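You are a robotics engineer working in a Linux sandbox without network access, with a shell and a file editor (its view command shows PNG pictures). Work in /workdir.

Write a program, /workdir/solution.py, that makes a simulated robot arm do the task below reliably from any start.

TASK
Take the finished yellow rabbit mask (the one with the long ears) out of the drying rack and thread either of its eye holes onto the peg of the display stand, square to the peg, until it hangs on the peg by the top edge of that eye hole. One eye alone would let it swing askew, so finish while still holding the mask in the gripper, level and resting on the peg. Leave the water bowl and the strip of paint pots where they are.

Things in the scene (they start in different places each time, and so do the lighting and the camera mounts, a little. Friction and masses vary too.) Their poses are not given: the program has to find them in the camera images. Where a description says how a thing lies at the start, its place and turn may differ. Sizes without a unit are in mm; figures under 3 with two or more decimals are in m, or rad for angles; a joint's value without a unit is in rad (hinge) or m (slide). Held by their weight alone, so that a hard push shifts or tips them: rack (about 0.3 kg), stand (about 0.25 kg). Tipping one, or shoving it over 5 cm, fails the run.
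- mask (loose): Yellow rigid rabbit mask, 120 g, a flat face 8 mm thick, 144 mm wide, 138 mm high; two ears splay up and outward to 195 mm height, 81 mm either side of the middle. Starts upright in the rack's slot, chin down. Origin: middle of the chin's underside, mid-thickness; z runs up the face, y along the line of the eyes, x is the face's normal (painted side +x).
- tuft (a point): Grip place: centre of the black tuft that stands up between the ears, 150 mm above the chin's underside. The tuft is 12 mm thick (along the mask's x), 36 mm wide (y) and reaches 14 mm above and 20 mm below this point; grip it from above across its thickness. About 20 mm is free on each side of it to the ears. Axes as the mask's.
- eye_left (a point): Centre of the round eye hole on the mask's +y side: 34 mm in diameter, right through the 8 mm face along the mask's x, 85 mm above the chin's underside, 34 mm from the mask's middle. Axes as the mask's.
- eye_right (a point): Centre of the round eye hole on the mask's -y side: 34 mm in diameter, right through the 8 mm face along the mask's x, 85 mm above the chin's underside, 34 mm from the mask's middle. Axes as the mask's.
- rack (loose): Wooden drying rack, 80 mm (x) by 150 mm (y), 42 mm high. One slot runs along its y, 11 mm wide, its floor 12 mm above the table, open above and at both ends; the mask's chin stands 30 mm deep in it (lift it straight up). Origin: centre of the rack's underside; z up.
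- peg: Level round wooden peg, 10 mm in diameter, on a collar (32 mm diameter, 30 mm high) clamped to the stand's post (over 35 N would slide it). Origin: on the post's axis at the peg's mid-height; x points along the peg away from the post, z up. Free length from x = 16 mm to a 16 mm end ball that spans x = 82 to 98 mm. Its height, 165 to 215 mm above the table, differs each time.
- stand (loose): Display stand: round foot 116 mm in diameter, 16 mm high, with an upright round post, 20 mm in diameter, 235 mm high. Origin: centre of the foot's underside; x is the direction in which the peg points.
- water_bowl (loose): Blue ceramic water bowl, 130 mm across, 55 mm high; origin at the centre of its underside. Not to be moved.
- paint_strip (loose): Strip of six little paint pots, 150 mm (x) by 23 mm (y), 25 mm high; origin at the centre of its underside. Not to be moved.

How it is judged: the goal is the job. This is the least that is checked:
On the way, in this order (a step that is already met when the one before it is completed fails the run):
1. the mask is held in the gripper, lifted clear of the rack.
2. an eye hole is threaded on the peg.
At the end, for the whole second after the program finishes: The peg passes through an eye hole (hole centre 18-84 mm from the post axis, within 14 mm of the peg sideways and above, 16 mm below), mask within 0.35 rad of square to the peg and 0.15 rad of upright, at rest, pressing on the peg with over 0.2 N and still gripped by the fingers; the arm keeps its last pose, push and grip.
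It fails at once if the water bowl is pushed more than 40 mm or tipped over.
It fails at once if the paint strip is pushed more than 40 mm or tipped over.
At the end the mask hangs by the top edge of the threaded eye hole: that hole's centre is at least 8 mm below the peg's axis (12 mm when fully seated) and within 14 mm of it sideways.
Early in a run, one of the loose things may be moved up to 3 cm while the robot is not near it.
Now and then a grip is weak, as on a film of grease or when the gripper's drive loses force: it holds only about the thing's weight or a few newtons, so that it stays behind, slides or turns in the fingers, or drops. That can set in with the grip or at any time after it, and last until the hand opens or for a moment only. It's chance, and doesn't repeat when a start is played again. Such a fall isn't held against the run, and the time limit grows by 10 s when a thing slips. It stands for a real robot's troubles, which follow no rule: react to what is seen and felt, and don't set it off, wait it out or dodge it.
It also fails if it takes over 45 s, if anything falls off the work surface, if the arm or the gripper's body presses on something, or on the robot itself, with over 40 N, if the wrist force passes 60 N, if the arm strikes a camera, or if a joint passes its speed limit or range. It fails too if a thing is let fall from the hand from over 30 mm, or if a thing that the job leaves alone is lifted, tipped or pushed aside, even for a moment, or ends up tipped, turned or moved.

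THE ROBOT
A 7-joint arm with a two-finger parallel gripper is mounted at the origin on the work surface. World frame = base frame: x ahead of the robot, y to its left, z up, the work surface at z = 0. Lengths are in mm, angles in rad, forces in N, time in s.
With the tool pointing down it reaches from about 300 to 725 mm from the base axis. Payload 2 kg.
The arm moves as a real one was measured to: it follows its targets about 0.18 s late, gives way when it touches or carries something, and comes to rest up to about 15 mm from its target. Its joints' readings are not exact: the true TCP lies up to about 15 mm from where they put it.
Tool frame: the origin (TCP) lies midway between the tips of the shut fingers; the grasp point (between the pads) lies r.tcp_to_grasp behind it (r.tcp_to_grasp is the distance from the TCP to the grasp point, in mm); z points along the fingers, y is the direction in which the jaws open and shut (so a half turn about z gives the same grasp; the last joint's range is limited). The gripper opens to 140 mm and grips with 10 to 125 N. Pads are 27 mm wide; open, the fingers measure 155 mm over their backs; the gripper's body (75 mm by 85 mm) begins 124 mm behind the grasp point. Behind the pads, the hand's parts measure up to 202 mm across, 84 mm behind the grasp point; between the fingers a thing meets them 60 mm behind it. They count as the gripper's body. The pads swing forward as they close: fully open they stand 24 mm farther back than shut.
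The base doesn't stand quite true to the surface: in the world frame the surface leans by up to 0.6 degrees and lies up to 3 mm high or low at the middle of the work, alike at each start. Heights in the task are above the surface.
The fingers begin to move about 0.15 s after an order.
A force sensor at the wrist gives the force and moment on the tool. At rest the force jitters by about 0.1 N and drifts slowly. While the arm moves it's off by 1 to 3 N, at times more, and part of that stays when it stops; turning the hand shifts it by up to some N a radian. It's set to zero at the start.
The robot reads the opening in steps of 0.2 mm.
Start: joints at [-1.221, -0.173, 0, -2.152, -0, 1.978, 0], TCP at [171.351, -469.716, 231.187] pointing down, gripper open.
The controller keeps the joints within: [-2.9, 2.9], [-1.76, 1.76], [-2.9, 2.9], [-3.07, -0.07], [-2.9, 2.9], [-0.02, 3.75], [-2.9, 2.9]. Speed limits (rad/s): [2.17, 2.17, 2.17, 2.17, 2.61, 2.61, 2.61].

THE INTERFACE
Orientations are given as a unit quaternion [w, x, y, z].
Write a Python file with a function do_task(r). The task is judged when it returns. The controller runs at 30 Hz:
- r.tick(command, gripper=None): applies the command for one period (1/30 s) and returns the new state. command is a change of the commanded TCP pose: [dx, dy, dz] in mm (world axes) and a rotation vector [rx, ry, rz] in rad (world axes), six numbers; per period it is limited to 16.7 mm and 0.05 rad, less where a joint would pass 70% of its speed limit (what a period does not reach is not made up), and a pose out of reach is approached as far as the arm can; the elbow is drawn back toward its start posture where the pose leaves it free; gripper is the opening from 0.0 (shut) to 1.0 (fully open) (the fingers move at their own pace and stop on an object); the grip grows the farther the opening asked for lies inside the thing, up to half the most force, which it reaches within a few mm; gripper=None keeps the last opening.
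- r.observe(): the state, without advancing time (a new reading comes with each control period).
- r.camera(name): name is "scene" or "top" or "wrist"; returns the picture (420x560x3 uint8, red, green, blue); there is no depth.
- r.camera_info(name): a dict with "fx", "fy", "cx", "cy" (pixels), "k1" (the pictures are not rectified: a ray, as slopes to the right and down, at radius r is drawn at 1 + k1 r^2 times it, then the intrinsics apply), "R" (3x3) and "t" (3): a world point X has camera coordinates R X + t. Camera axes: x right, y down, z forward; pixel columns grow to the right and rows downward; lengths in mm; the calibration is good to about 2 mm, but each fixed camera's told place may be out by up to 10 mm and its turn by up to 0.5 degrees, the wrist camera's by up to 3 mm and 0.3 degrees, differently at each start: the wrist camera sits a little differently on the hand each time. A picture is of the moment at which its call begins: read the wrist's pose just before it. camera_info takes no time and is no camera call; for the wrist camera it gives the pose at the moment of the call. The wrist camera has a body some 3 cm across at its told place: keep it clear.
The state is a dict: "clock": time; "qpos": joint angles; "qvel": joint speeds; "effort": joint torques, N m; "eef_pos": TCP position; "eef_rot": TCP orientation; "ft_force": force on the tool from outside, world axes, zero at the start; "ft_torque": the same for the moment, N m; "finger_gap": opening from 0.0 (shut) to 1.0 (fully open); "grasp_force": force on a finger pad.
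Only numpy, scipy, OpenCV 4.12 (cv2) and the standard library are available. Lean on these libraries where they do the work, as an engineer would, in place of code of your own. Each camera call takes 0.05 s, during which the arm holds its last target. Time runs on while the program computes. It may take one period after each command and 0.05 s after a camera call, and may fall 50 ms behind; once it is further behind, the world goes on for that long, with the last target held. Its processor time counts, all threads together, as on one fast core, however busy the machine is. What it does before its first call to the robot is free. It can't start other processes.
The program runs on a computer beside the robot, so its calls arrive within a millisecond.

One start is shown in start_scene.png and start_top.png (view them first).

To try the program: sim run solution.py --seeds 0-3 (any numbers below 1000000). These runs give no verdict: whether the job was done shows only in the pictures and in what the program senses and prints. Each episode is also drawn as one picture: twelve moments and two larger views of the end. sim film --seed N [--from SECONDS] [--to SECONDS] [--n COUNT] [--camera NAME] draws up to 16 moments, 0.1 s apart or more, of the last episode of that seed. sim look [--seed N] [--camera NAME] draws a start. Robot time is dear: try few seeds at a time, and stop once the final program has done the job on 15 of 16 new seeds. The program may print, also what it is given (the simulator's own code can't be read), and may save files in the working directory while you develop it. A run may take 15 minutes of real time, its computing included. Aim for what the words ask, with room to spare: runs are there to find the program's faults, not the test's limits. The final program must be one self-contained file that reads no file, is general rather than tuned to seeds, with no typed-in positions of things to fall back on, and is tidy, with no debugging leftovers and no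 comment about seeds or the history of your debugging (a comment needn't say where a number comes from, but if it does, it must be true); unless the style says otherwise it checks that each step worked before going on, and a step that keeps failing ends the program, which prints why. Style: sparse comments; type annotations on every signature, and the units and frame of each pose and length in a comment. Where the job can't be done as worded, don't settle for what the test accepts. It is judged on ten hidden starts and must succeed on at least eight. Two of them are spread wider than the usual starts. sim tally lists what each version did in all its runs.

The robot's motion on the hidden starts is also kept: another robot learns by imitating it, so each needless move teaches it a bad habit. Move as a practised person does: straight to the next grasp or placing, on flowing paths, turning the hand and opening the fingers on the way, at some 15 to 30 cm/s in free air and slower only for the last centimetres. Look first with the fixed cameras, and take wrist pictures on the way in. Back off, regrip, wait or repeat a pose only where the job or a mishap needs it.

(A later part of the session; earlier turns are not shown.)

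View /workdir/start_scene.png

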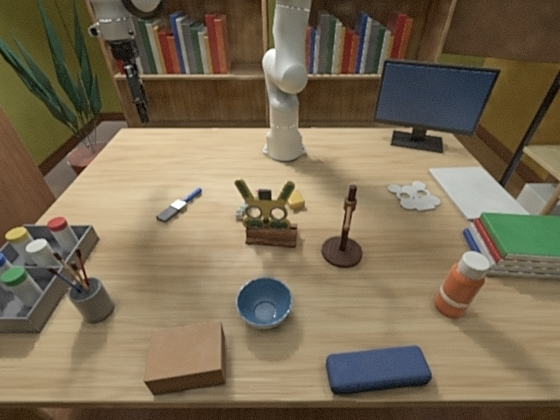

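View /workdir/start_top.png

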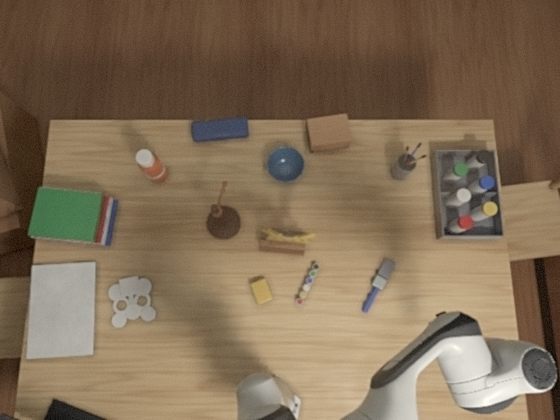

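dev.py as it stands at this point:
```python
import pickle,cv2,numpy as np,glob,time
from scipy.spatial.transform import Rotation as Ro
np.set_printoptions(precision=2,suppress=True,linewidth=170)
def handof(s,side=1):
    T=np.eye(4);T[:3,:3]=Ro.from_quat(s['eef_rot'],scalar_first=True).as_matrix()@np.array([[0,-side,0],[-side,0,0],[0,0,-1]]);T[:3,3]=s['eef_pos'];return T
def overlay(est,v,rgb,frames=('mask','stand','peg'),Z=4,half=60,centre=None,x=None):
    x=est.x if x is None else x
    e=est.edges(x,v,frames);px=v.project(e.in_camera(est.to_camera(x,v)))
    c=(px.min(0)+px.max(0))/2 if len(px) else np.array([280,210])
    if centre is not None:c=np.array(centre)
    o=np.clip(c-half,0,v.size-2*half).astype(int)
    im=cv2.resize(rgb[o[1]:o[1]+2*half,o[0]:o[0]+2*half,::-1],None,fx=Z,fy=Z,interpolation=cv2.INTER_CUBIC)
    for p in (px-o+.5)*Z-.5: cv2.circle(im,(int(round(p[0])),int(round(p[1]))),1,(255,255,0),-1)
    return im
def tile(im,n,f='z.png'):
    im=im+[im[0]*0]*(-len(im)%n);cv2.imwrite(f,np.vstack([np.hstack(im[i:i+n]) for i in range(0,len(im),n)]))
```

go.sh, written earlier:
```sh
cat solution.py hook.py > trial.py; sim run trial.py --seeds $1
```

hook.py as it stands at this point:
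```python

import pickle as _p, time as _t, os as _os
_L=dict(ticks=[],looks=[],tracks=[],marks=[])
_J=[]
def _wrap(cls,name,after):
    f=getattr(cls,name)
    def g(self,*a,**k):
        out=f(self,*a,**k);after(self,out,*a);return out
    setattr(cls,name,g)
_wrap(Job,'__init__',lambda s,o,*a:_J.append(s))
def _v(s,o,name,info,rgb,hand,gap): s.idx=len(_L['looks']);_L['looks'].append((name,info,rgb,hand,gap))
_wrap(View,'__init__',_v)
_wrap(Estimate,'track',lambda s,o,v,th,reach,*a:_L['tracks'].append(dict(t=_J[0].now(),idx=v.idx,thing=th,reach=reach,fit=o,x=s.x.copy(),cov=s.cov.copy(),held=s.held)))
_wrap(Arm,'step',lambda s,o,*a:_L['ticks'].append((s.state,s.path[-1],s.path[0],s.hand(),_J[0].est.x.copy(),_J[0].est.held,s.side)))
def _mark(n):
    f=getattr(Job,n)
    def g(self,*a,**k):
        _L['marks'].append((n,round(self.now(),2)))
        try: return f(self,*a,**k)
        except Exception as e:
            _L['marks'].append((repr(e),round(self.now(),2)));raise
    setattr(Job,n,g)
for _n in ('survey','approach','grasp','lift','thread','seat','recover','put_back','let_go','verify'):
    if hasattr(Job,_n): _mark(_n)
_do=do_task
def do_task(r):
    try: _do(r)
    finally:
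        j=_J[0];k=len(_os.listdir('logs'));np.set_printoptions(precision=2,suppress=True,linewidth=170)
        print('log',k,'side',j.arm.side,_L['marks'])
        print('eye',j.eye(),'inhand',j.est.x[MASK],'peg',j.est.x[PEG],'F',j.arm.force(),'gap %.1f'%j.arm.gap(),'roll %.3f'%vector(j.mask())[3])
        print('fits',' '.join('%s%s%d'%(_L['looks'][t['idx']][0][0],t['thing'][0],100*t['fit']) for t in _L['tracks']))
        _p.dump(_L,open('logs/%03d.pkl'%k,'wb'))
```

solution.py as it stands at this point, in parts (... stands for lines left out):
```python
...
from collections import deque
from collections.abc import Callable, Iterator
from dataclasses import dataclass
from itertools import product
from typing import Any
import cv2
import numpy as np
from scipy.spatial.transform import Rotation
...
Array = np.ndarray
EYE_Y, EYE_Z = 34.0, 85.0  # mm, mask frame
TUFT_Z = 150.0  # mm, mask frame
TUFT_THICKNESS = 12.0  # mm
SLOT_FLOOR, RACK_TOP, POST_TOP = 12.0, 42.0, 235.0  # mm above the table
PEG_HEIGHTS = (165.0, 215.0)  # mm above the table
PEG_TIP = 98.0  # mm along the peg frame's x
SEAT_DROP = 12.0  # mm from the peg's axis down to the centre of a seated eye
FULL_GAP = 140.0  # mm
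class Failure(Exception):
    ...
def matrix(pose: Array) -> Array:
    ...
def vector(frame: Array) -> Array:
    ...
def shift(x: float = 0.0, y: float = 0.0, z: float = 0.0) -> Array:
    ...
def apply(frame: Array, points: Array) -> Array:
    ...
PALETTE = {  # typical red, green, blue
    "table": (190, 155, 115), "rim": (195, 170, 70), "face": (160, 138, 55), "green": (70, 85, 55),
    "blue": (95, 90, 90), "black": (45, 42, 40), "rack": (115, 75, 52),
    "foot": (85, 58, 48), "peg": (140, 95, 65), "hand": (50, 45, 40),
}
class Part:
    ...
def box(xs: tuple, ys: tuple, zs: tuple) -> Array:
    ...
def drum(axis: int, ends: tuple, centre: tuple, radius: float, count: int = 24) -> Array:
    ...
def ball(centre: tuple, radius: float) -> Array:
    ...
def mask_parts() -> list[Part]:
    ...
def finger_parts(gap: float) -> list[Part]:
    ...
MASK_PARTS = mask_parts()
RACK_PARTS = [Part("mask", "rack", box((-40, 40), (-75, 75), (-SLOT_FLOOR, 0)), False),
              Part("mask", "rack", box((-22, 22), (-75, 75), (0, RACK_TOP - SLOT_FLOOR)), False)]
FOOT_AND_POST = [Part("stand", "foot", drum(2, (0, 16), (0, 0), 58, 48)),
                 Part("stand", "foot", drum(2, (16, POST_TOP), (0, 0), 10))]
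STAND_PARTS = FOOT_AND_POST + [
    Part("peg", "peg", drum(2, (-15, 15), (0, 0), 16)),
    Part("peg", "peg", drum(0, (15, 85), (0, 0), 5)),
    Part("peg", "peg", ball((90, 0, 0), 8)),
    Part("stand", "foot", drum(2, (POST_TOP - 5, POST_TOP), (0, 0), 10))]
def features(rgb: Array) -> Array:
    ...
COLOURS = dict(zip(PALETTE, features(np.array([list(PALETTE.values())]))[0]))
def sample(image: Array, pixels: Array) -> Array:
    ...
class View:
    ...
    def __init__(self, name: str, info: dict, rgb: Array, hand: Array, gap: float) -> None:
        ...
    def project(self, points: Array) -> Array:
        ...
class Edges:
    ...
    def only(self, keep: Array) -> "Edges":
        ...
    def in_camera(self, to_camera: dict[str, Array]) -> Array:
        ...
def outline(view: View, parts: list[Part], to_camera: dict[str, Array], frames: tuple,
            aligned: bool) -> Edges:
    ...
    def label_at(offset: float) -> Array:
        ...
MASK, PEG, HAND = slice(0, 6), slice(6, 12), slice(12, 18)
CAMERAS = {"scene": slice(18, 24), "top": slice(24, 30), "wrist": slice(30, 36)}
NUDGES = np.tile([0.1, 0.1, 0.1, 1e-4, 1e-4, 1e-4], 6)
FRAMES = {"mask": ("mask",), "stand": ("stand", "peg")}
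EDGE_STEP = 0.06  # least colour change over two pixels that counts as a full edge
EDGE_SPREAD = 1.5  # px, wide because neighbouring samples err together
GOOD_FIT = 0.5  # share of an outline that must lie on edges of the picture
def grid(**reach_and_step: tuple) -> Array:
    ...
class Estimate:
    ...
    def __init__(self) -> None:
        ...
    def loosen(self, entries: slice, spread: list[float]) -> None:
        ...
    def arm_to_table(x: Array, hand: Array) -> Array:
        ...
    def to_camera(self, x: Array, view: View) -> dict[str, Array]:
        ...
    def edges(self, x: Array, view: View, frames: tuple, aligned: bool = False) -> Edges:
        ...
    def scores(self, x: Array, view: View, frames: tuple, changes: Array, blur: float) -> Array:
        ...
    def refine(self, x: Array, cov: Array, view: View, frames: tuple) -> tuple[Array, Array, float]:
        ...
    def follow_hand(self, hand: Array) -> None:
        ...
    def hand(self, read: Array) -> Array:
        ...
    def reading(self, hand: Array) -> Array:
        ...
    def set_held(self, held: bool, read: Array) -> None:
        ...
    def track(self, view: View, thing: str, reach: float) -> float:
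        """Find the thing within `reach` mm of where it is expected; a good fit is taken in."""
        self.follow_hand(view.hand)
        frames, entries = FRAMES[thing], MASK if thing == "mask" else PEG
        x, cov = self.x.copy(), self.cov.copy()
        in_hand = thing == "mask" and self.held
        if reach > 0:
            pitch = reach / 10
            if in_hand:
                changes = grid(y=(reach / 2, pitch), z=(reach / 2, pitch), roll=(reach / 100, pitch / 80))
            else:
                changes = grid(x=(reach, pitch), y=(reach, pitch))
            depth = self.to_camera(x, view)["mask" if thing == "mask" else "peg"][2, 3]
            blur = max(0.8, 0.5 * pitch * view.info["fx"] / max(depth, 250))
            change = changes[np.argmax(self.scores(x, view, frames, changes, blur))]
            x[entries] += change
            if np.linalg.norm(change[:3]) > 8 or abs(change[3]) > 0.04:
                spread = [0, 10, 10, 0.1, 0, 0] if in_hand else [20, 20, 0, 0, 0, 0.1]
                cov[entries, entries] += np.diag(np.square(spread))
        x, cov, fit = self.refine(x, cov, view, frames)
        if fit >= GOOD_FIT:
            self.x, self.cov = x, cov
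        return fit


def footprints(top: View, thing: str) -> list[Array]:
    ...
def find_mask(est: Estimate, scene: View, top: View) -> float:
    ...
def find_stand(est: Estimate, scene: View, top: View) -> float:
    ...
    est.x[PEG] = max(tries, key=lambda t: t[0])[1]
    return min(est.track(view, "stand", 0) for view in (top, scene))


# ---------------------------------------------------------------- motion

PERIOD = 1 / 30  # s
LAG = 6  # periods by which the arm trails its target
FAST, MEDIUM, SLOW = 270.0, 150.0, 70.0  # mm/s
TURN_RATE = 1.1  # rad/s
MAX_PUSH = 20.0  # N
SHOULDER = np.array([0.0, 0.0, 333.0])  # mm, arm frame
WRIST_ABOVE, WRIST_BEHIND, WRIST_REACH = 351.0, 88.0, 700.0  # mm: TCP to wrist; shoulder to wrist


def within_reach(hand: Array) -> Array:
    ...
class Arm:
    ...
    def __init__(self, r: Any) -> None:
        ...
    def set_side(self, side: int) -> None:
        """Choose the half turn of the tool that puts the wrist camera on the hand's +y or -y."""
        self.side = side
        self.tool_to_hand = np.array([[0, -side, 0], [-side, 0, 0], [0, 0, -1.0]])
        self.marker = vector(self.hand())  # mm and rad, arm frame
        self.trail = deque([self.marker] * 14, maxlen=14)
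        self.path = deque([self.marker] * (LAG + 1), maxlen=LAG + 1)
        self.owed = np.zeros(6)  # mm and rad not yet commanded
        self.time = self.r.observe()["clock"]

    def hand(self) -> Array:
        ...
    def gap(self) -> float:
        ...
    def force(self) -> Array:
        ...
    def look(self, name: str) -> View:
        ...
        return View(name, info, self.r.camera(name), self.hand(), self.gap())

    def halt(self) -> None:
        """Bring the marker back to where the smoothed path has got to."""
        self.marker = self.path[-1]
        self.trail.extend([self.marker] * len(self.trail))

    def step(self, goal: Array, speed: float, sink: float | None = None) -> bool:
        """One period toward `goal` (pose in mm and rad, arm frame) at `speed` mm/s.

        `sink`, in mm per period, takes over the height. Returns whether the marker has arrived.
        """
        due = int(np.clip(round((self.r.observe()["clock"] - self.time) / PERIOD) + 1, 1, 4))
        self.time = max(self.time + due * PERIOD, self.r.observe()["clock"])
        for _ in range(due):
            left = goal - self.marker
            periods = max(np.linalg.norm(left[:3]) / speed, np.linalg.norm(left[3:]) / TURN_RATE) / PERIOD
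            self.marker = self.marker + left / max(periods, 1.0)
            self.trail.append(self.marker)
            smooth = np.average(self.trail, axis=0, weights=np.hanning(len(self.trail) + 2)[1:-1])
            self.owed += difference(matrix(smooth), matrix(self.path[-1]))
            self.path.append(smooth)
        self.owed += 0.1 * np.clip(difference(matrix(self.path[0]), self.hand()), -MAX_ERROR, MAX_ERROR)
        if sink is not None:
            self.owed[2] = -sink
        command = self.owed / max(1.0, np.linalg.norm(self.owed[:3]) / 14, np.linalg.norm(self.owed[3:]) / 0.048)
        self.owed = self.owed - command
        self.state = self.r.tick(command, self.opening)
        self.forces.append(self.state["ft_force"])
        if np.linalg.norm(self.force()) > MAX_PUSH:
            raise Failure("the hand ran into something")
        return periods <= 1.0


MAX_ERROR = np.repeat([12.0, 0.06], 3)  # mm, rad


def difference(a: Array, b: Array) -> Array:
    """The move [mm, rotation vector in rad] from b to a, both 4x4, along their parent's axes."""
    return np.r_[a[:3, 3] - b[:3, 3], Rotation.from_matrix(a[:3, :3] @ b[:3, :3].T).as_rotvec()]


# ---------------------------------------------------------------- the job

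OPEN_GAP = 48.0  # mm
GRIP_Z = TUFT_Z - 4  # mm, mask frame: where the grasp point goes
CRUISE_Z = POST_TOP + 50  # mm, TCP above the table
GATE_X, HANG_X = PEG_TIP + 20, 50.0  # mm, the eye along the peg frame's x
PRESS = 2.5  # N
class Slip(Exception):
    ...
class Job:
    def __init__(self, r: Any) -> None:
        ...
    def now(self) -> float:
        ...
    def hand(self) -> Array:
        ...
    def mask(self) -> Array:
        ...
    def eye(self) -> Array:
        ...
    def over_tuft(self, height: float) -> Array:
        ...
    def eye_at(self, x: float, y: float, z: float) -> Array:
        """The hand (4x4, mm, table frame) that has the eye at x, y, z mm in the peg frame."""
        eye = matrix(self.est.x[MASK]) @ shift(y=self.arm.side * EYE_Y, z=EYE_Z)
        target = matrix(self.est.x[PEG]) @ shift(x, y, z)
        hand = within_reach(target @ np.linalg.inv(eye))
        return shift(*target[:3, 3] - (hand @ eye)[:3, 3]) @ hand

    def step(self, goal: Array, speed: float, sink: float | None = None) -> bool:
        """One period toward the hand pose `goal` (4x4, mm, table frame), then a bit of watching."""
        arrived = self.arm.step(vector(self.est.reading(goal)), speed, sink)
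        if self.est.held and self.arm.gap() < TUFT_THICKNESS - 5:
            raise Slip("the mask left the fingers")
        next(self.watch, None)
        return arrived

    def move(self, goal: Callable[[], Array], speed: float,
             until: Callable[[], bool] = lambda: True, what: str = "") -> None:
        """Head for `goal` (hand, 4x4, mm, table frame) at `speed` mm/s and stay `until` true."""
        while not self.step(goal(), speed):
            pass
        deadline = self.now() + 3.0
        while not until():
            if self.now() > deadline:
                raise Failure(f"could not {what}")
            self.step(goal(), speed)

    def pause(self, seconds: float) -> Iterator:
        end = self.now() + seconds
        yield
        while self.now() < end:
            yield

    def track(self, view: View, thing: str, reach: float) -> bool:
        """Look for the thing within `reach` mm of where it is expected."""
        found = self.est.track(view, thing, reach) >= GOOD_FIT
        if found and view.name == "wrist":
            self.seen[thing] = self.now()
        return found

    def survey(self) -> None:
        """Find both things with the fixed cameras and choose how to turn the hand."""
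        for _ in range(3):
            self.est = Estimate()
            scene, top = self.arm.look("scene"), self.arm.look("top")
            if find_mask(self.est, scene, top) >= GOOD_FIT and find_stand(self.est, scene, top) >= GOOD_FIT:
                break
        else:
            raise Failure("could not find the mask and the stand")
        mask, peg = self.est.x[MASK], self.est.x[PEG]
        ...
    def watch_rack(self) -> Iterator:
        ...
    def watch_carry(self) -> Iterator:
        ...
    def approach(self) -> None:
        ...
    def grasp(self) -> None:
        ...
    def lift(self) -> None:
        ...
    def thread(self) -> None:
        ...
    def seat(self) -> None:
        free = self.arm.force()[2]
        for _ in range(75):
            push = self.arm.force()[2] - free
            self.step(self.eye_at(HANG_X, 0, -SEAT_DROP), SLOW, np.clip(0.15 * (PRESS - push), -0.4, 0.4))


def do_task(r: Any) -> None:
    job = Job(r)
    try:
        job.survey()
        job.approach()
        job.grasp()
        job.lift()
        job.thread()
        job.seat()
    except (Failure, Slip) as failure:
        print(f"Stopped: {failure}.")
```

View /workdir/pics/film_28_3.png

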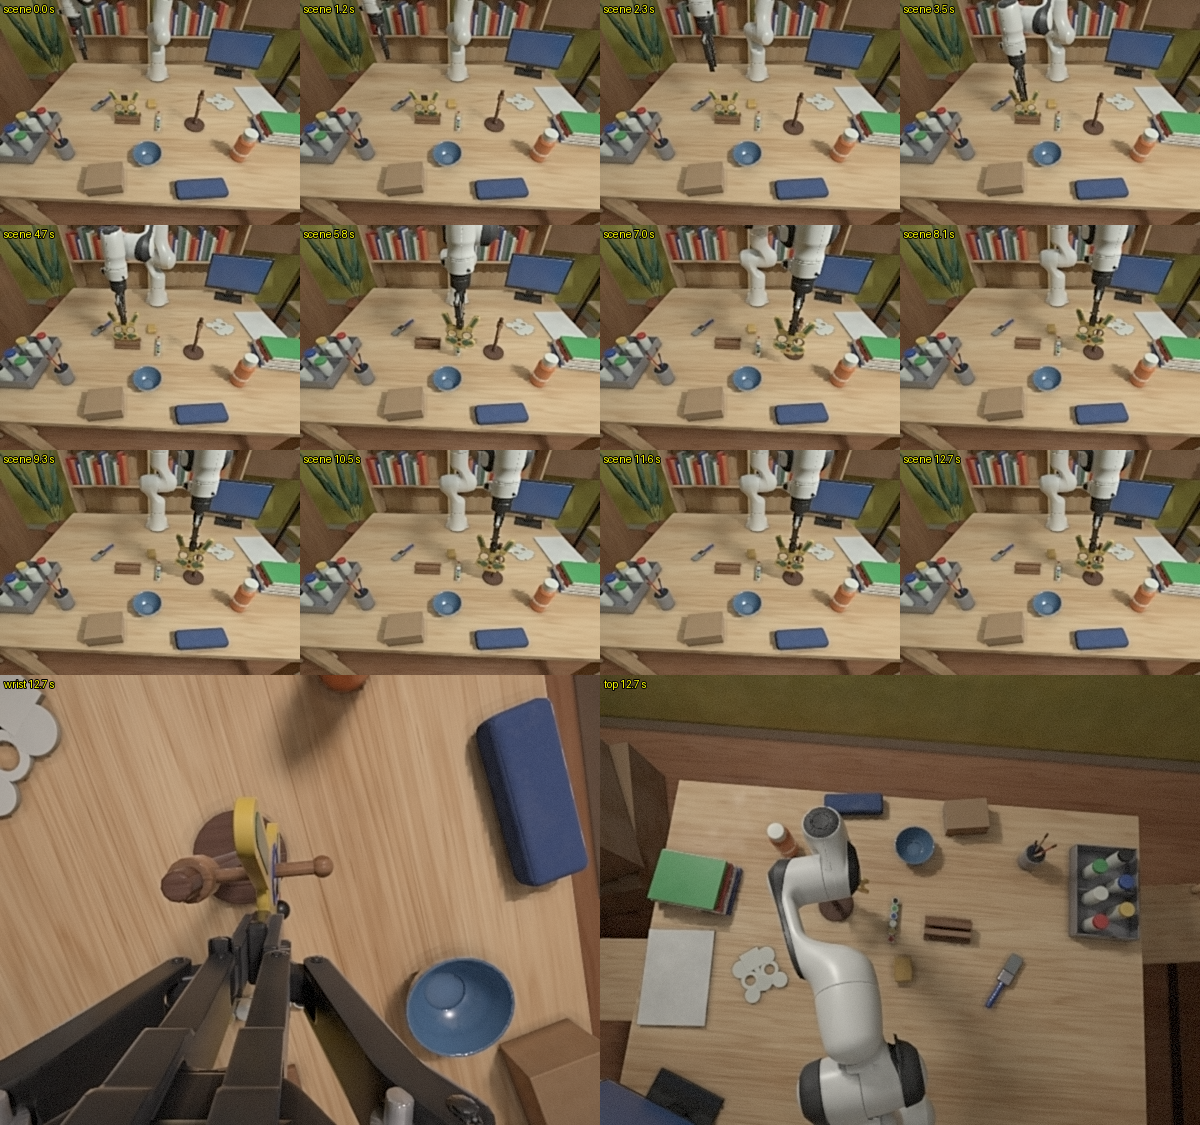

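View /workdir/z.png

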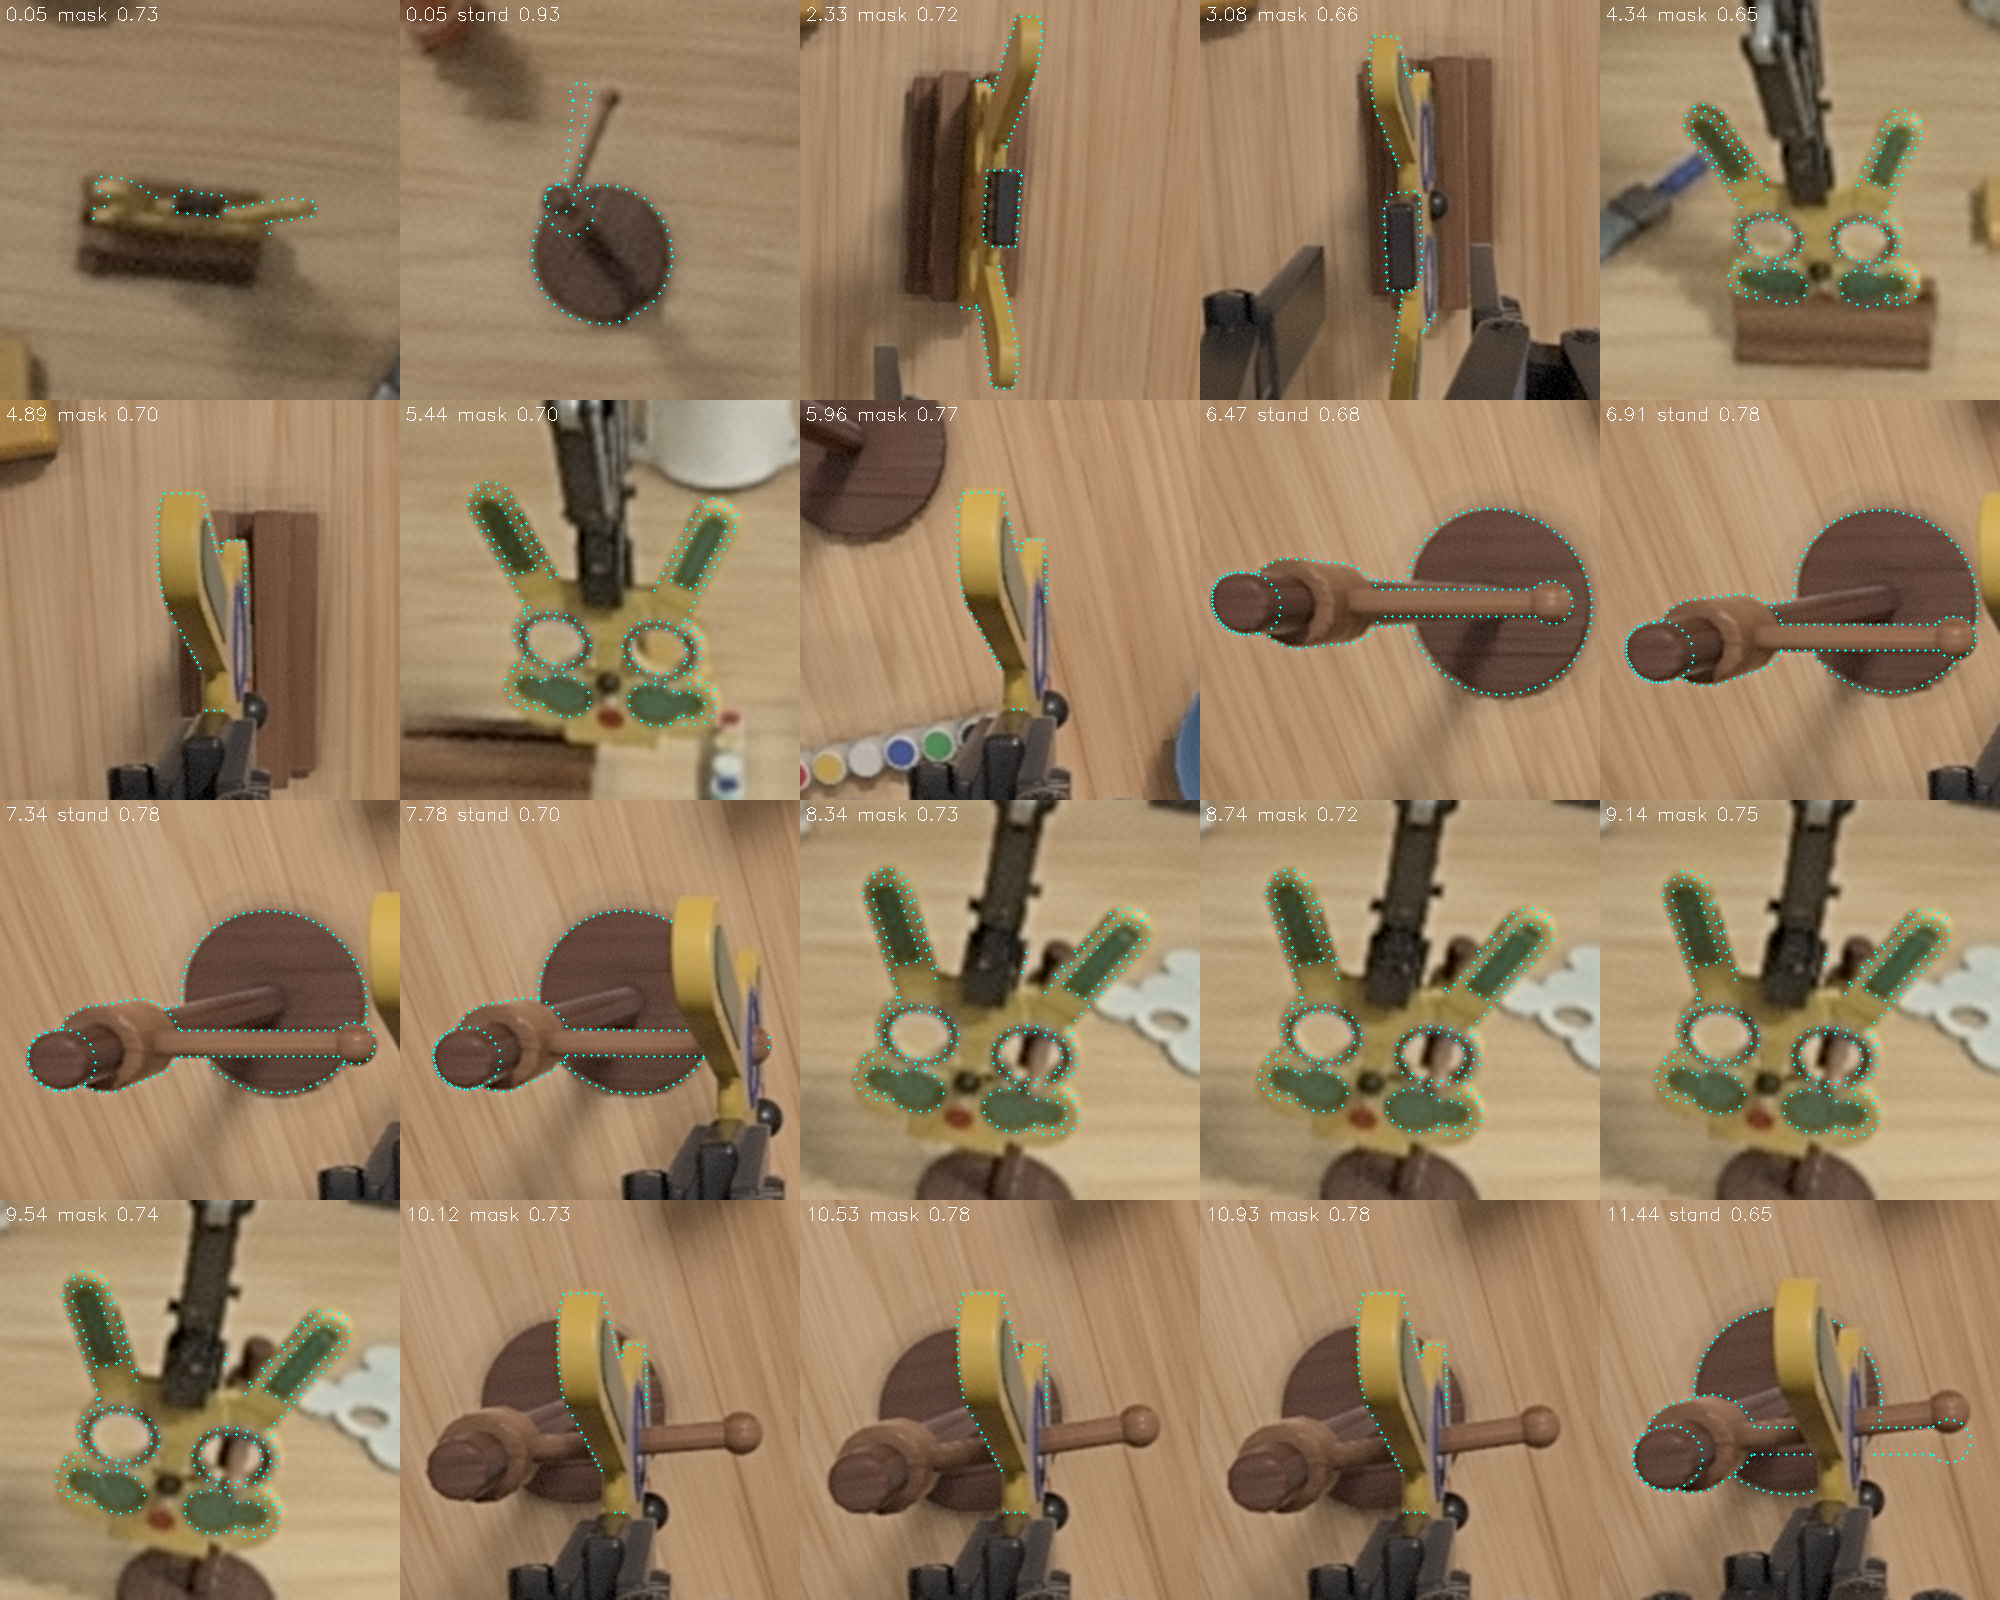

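```bash
cd /workdir; cat > id.py <<'E'
from dev import *
from scipy.optimize import least_squares
from scipy import signal
log,p=pickle.load(open('ex.pkl','rb'))
t=np.array([l[2]['clock'] for l in log]);u=np.array([l[0] for l in log]);y=np.array([l[2]['eef_pos'] for l in log])
segs=[(0,4.2),(10.6,12.6),(18.3,25.1)]
tt=np.arange(0,26,1/120);U=u[np.clip(np.searchsorted(t-1/30-1e-6,tt)-1,0,None)]
def sim(q):
    w,z,d=q[:3];b,a=signal.bilinear([w*w],[1,2*z*w,w*w],120);Y=signal.lfilter(b,a,U-U[0],axis=0)+U[0]
    return np.stack([np.interp(t-d,tt,Y[:,k]) for k in range(3)],1)
def res(q):
    Y=sim(q);V=np.gradient(Y,t,axis=0);o=[]
    for a,b in segs:
        m=(t>a)&(t<b);e=(y-Y+q[3:6]*np.tanh(V/10))[m];e=np.diff(e[::4],axis=0);o.append(e.ravel())
    return np.concatenate(o)
s=least_squares(res,[15,.8,.05,0,0,0]);print(s.x,s.fun.std());q=s.x;print('lag',2*q[1]/q[0]+q[2])
e=y-sim(q)
for i in range(0,125,5):print(round(t[i],2),e[i],np.round(log[i][2]['qvel'],2))
E
python3 id.py
```

```text
[9.65 0.6  0.08 0.82 0.25 0.36] 0.9960662191306155
lag 0.2032339858948031
0.03 [-0.02 -0.01 -0.01] [-0.  0.  0.  0.  0.  0.  0.]
0.2 [-0.08 -0.05 -0.03] [ 0.  0.  0. -0. -0. -0.  0.]
0.37 [-0.65 -0.77 -0.73] [ 0.01 -0.    0.05 -0.   -0.   -0.    0.06]
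0.53 [-0.18 -2.83 -3.48] [ 0.08 -0.02  0.13  0.   -0.   -0.01  0.33]
0.7 [ 1.14 -4.   -5.91] [ 0.16 -0.09  0.23  0.02  0.   -0.11  0.59]
0.87 [ 2.64 -3.45 -5.66] [ 0.22 -0.1   0.29  0.11  0.06 -0.18  0.77]
1.03 [ 3.52 -2.46 -4.51] [ 0.24 -0.04  0.3   0.19  0.06 -0.2   0.86]
1.2 [ 2.38 -1.5  -3.84] [ 0.24 -0.    0.27  0.23  0.04 -0.19  0.84]
1.37 [-1.48  0.05 -1.87] [ 0.22  0.03  0.19  0.24  0.   -0.17  0.71]
1.53 [-4.83  0.4  -0.54] [ 0.19  0.1   0.09  0.22 -0.   -0.12  0.5 ]
1.7 [-6.14 -0.61 -1.33] [ 0.13  0.1  -0.    0.15  0.   -0.06  0.26]
1.87 [-5.59 -1.61 -2.62] [ 0.04  0.06 -0.01  0.07 -0.   -0.02  0.09]
2.03 [-3.98 -1.49 -3.04] [ 0.07  0.02 -0.07  0.02 -0.   -0.01  0.02]
2.2 [-2.98 -1.15 -2.69] [ 0.08  0.   -0.07  0.   -0.   -0.    0.03]
2.37 [-1.9  -0.41 -2.25] [ 0.13  0.   -0.01  0.   -0.    0.    0.12]
2.53 [-0.34  0.05 -1.37] [ 0.26  0.01  0.01  0.   -0.   -0.    0.27]
2.7 [ 0.17  0.06 -0.37] [ 0.29  0.02  0.13  0.   -0.   -0.    0.4 ]
2.87 [-1.37  1.74 -0.44] [ 0.32  0.04  0.18 -0.   -0.    0.    0.47]
3.03 [-5.12  3.49 -1.5 ] [0.3  0.08 0.15 0.03 0.   0.04 0.45]
3.2 [-7.44  3.36 -1.74] [ 0.25  0.11  0.07  0.08 -0.    0.03  0.33]
3.37 [-8.69  2.2  -1.79] [0.16 0.09 0.   0.07 0.   0.01 0.18]
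3.53 [-8.44  1.7  -2.04] [ 0.08  0.04 -0.04  0.04 -0.   -0.    0.06]
3.7 [-7.32  1.68 -2.06] [ 0.09  0.01 -0.1   0.01  0.   -0.    0.  ]
3.87 [-6.54  1.78 -1.86] [ 0.09  0.   -0.1   0.    0.   -0.    0.  ]
4.03 [-6.23  2.28 -1.72] [ 0.1   0.   -0.09 -0.   -0.    0.    0.01]
```

```bash
cd /workdir; python3 - <<'E'
s=open('solution.py').read()
a=s.index('    def step(self, goal: Array, speed: float, sink');b=s.index('def difference')
s=s[:a]+'''    def step(self, goal: Array, speed: float, sink: float | None = None) -> bool:
        """One period toward `goal` (pose in mm and rad, arm frame) at `speed` mm/s.

        `sink`, in mm per period, takes over the height. Returns whether the marker has arrived.
        """
        self.state = self.r.observe()
        missed = int(np.clip(round((self.state["clock"] - self.time) / PERIOD), 0, 2))
        self.time = max(self.time + missed * PERIOD, self.state["clock"] - PERIOD / 2) + PERIOD
        self.path.extend([self.path[-1]] * missed)
        for _ in range(1 + missed):
            left = goal - self.marker
            periods = max(np.linalg.norm(left[:3]) / speed, np.linalg.norm(left[3:]) / TURN_RATE) / PERIOD
            self.marker = self.marker + left / max(periods, 1.0)
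            self.trail.append(self.marker)
        smooth = np.average(self.trail, axis=0, weights=np.hanning(len(self.trail) + 2)[1:-1])
        expected = np.mean(list(self.path)[:-2], axis=0)
        error = np.clip(difference(matrix(expected), self.hand()), -MAX_ERROR, MAX_ERROR)
        self.owed += difference(matrix(smooth), matrix(self.path[-1]))
        self.owed += 0.45 * (error - self.error) + 0.11 * (1 + missed) * error
        self.error = error
        self.path.append(smooth)
        if sink is not None:
            self.owed[2] = -sink
        command = self.owed / max(1.0, np.linalg.norm(self.owed[:3]) / 14, np.linalg.norm(self.owed[3:]) / 0.048)
        self.owed = self.owed - command
        self.tick(command)
        return periods <= 1.0

    def tick(self, command: Array) -> None:
        """Change the target by `command` (mm and rad, world axes) without any correction."""
        self.state = self.r.tick(command, self.opening)
        self.forces.append(self.state["ft_force"])
        if np.linalg.norm(self.force()) > MAX_PUSH:
            raise Failure("the hand ran into something")


'''+s[b:]
s=s.replace('''LAG = 6  # periods by which the arm trails its target
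''','''MAX_ERROR = np.repeat([12.0, 0.06], 3)  # mm and rad of lag that the feedback answers
''')
s=s.replace("deque([self.marker] * (LAG + 1), maxlen=LAG + 1)","deque([self.marker] * 9, maxlen=9)  # the arm trails about 0.2 s behind this")
s=s.replace('''        self.time = self.r.observe()["clock"]
''','''        self.error = np.zeros(6)  # mm and rad
        self.time = self.r.observe()["clock"]
''')
s=s.replace('''pitch / 80))
''','''pitch / 80))
                changes[:, 1:3] += TUFT_Z * np.c_[np.sin(changes[:, 3]), 1 - np.cos(changes[:, 3])]
''')
a=s.index('        free = self.arm.force()');b=s.index('def do_task')
s=s[:a]+'''        free = self.arm.force()[2]
        steady = 0
        for _ in range(120):
            push = self.arm.force()[2] - free
            sink = np.clip(0.2 * (PRESS - push), -0.2, 0.4)
            if push < 0.8 and self.eye()[2] > 1 - SEAT_DROP:
                self.step(self.eye_at(HANG_X, 0, -SEAT_DROP), SLOW, sink)
                continue
            settled = PRESS - 0.8 < push < PRESS + 2
            steady = steady + 1 if settled else 0
            self.arm.tick(np.array([0, 0, 0 if settled else -sink, 0, 0, 0]))
            next(self.watch)
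            if steady > 10:
                return
        raise Failure("could not rest the mask on the peg")


'''+s[b:]
open('solution.py','w').write(s)
s=open('hook.py').read().replace("_wrap(Arm,'step'","_wrap(Arm,'tick'").replace("s.path[0],","np.mean(list(s.path)[1:-1],axis=0),")
open('hook.py','w').write(s)
E
sh go.sh 0-5
```

```text
seed 0: ran (12.92 s, 0.33 s of it while the program computed)
  peaks (forces smoothed over 0.04 s; joint_speed as a share of its limit): {'wrist_N': 4.28, 'joint_speed': 0.32}
  printed:
    log 3 side -1 [('survey', 0.0), ('approach', 0.05), ('grasp', 3.47), ('lift', 5.48), ('thread', 5.97), ('seat', 9.87)]
    eye [ 48.59   0.98 -11.51] inhand [  -0.08    2.89 -128.71    0.01    0.     -0.  ] peg [ 489.68 -161.29  167.24   -0.      0.      0.18] F [ -4.51 -13.57   0.3 ] gap 10.2 roll -0.001
    fits tm69 sm74 ss91 ts95 ts87 ss87 wm65 wm80 wm72 wm79 wm78 wm86 ss92 wm66 sm72 wm68 sm72 wm45 sm70 wm64 sm69 wm61 sm68 wm68 sm70 wm66 ws81 sm70 wm72 ws83 sm66 wm69 ws79 sm72 wm72 ws80 sm71 wm72 ws77 sm74 wm81 ws85 sm72 wm92 ws85 sm71 wm87 ws84 sm72 wm86 ws84 sm73 wm83 ws81 sm72
seed 1: ran (11.15 s, 0.3 s of it while the program computed)
  peaks (forces smoothed over 0.04 s; joint_speed as a share of its limit): {'wrist_N': 3.24, 'joint_speed': 0.46}
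  printed:
    log 1 side 1 [('survey', 0.0), ('approach', 0.05), ('grasp', 1.77), ('lift', 3.78), ('thread', 4.27), ('seat', 8.8)]
    eye [ 47.92  -2.62 -10.06] inhand [  -0.12   -0.81 -124.31   -0.01   -0.     -0.  ] peg [551.45 342.19 204.74   0.     0.    -0.07] F [-2.35 -0.86  1.75] gap 10.4 roll -0.003
    fits tm82 sm72 ss82 ts98 ts91 ss78 wm89 wm70 wm69 wm66 wm61 wm65 ss88 wm78 sm70 wm82 sm70 wm80 sm69 wm91 sm76 wm91 sm71 wm95 sm71 wm92 sm70 wm92 sm69 wm95 ws84 sm68 wm96 ws78 sm69 wm98 ws83 sm68 wm82 ws86 sm67 wm64 ws84 sm66 wm43 ws79 sm68 wm45 ws80 sm68 wm47 ws78 sm68
seed 2: ran (13.22 s, 0.34 s of it while the program computed)
  peaks (forces smoothed over 0.04 s; joint_speed as a share of its limit): {'wrist_N': 3.63, 'joint_speed': 0.48}
  printed:
    log 4 side -1 [('survey', 0.0), ('approach', 0.05), ('grasp', 3.38), ('lift', 5.46), ('thread', 5.91), ('seat', 10.39)]
    eye [ 46.33  -0.46 -10.47] inhand [  -0.09    2.   -124.47    0.01    0.     -0.  ] peg [ 612.83 -139.43  200.32   -0.      0.     -0.36] F [-2.69  2.35  0.9 ] gap 10.2 roll -0.001
    fits tm68 sm74 ss69 ts97 ts94 ss79 wm70 wm61 wm70 wm73 wm85 wm69 ss81 wm61 sm62 wm61 sm68 wm73 sm73 wm72 sm71 wm69 sm66 wm60 sm69 wm83 sm66 wm78 ws77 sm72 wm55 ws74 sm73 wm78 ws80 sm72 wm78 ws78 sm73 wm80 ws73 sm69 wm79 ws72 sm69 wm86 ws80 sm65 wm89 ws86 sm68 wm85 ws82 sm68 wm85 ws81 sm67
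seed 3: ran (11.47 s, 0.42 s of it while the program computed)
  peaks (forces smoothed over 0.04 s; joint_speed as a share of its limit): {'wrist_N': 3.76, 'joint_speed': 0.36}
  printed:
    log 2 side 1 [('survey', 0.0), ('approach', 0.05), ('grasp', 2.08), ('lift', 4.02), ('thread', 4.5), ('seat', 8.43)]
    eye [ 49.63  -0.93 -11.19] inhand [  -0.04   -2.73 -126.64   -0.02   -0.      0.  ] peg [545.59 209.74 194.9   -0.     0.    -0.27] F [-0.09 -1.22  1.41] gap 10.2 roll -0.001
    fits tm73 sm65 ss67 ts93 ts85 ss74 wm48 wm85 wm66 wm64 wm68 ss75 wm60 sm66 wm61 sm65 wm68 sm70 wm77 sm69 wm80 sm72 wm82 ws76 sm73 wm82 ws73 sm70 wm76 ws76 sm69 wm85 ws77 sm73 wm87 ws80 sm69 wm71 ws72 sm72 wm73 ws85 sm72 wm68 ws87 sm73 wm69 ws85 sm72 wm69 ws86 sm70 wm71 ws83
seed 4: ran (12.76 s, 0.33 s of it while the program computed)
  peaks (forces smoothed over 0.04 s; joint_speed as a share of its limit): {'wrist_N': 4.71, 'joint_speed': 0.45}
  printed:
    log 6 side -1 [('survey', 0.0), ('approach', 0.05), ('grasp', 3.39), ('lift', 5.41), ('thread', 5.86), ('seat', 9.86)]
    eye [47.26 -0.42 -9.98] inhand [  -0.08    1.84 -124.76    0.01    0.01    0.  ] peg [ 563.53 -167.89  205.71    0.      0.     -0.26] F [5.83 2.32 1.13] gap 10.4 roll 0.001
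    fits tm73 sm75 ss92 ts100 ts88 ss94 wm79 wm77 wm88 wm85 wm77 wm72 ss88 wm72 sm69 wm83 sm66 wm81 sm68 wm76 sm71 wm62 sm69 wm86 sm64 wm78 ws80 sm66 wm71 ws78 sm68 wm76 ws73 sm67 wm71 ws72 sm69 wm65 ws71 sm69 wm68 ws72 sm68 wm75 ws78 sm67 wm84 ws78 sm71 wm84 ws80 sm68 wm84 ws78
seed 5: ran (11.02 s, 0.31 s of it while the program computed)
  peaks (forces smoothed over 0.04 s; joint_speed as a share of its limit): {'wrist_N': 4.13, 'joint_speed': 0.42}
  printed:
    log 5 side 1 [('survey', 0.0), ('approach', 0.05), ('grasp', 1.81), ('lift', 3.86), ('thread', 4.34), ('seat', 8.78)]
    eye [47.78 -1.75 -6.98] inhand [   0.     -0.2  -125.9    -0.01   -0.     -0.  ] peg [556.78 251.36 208.75   0.     0.    -0.39] F [2.33 0.24 1.32] gap 10.4 roll 0.002
    fits tm87 sm75 ss76 ts91 ts92 ss75 wm79 wm84 wm75 wm72 wm66 wm69 ss80 wm74 sm75 wm71 sm76 wm72 sm76 wm60 sm77 wm60 sm74 wm56 sm74 wm55 ws64 sm68 wm65 ws69 sm74 wm72 ws60 sm73 wm60 ws64 sm73 wm63 ws72 sm74 wm74 ws75 sm73 wm81 ws74 sm79 wm71 ws78 sm76 wm81 ws82 sm76
seed 0 drawn, picture: /workdir/pics/film_34_0.png
seed 1 drawn, picture: /workdir/pics/film_34_1.png
seed 2 drawn, picture: /workdir/pics/film_34_2.png
seed 3 drawn, picture: /workdir/pics/film_34_3.png
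seed 4 drawn, picture: /workdir/pics/film_34_4.png
seed 5 drawn, picture: /workdir/pics/film_34_5.png
6 run
```

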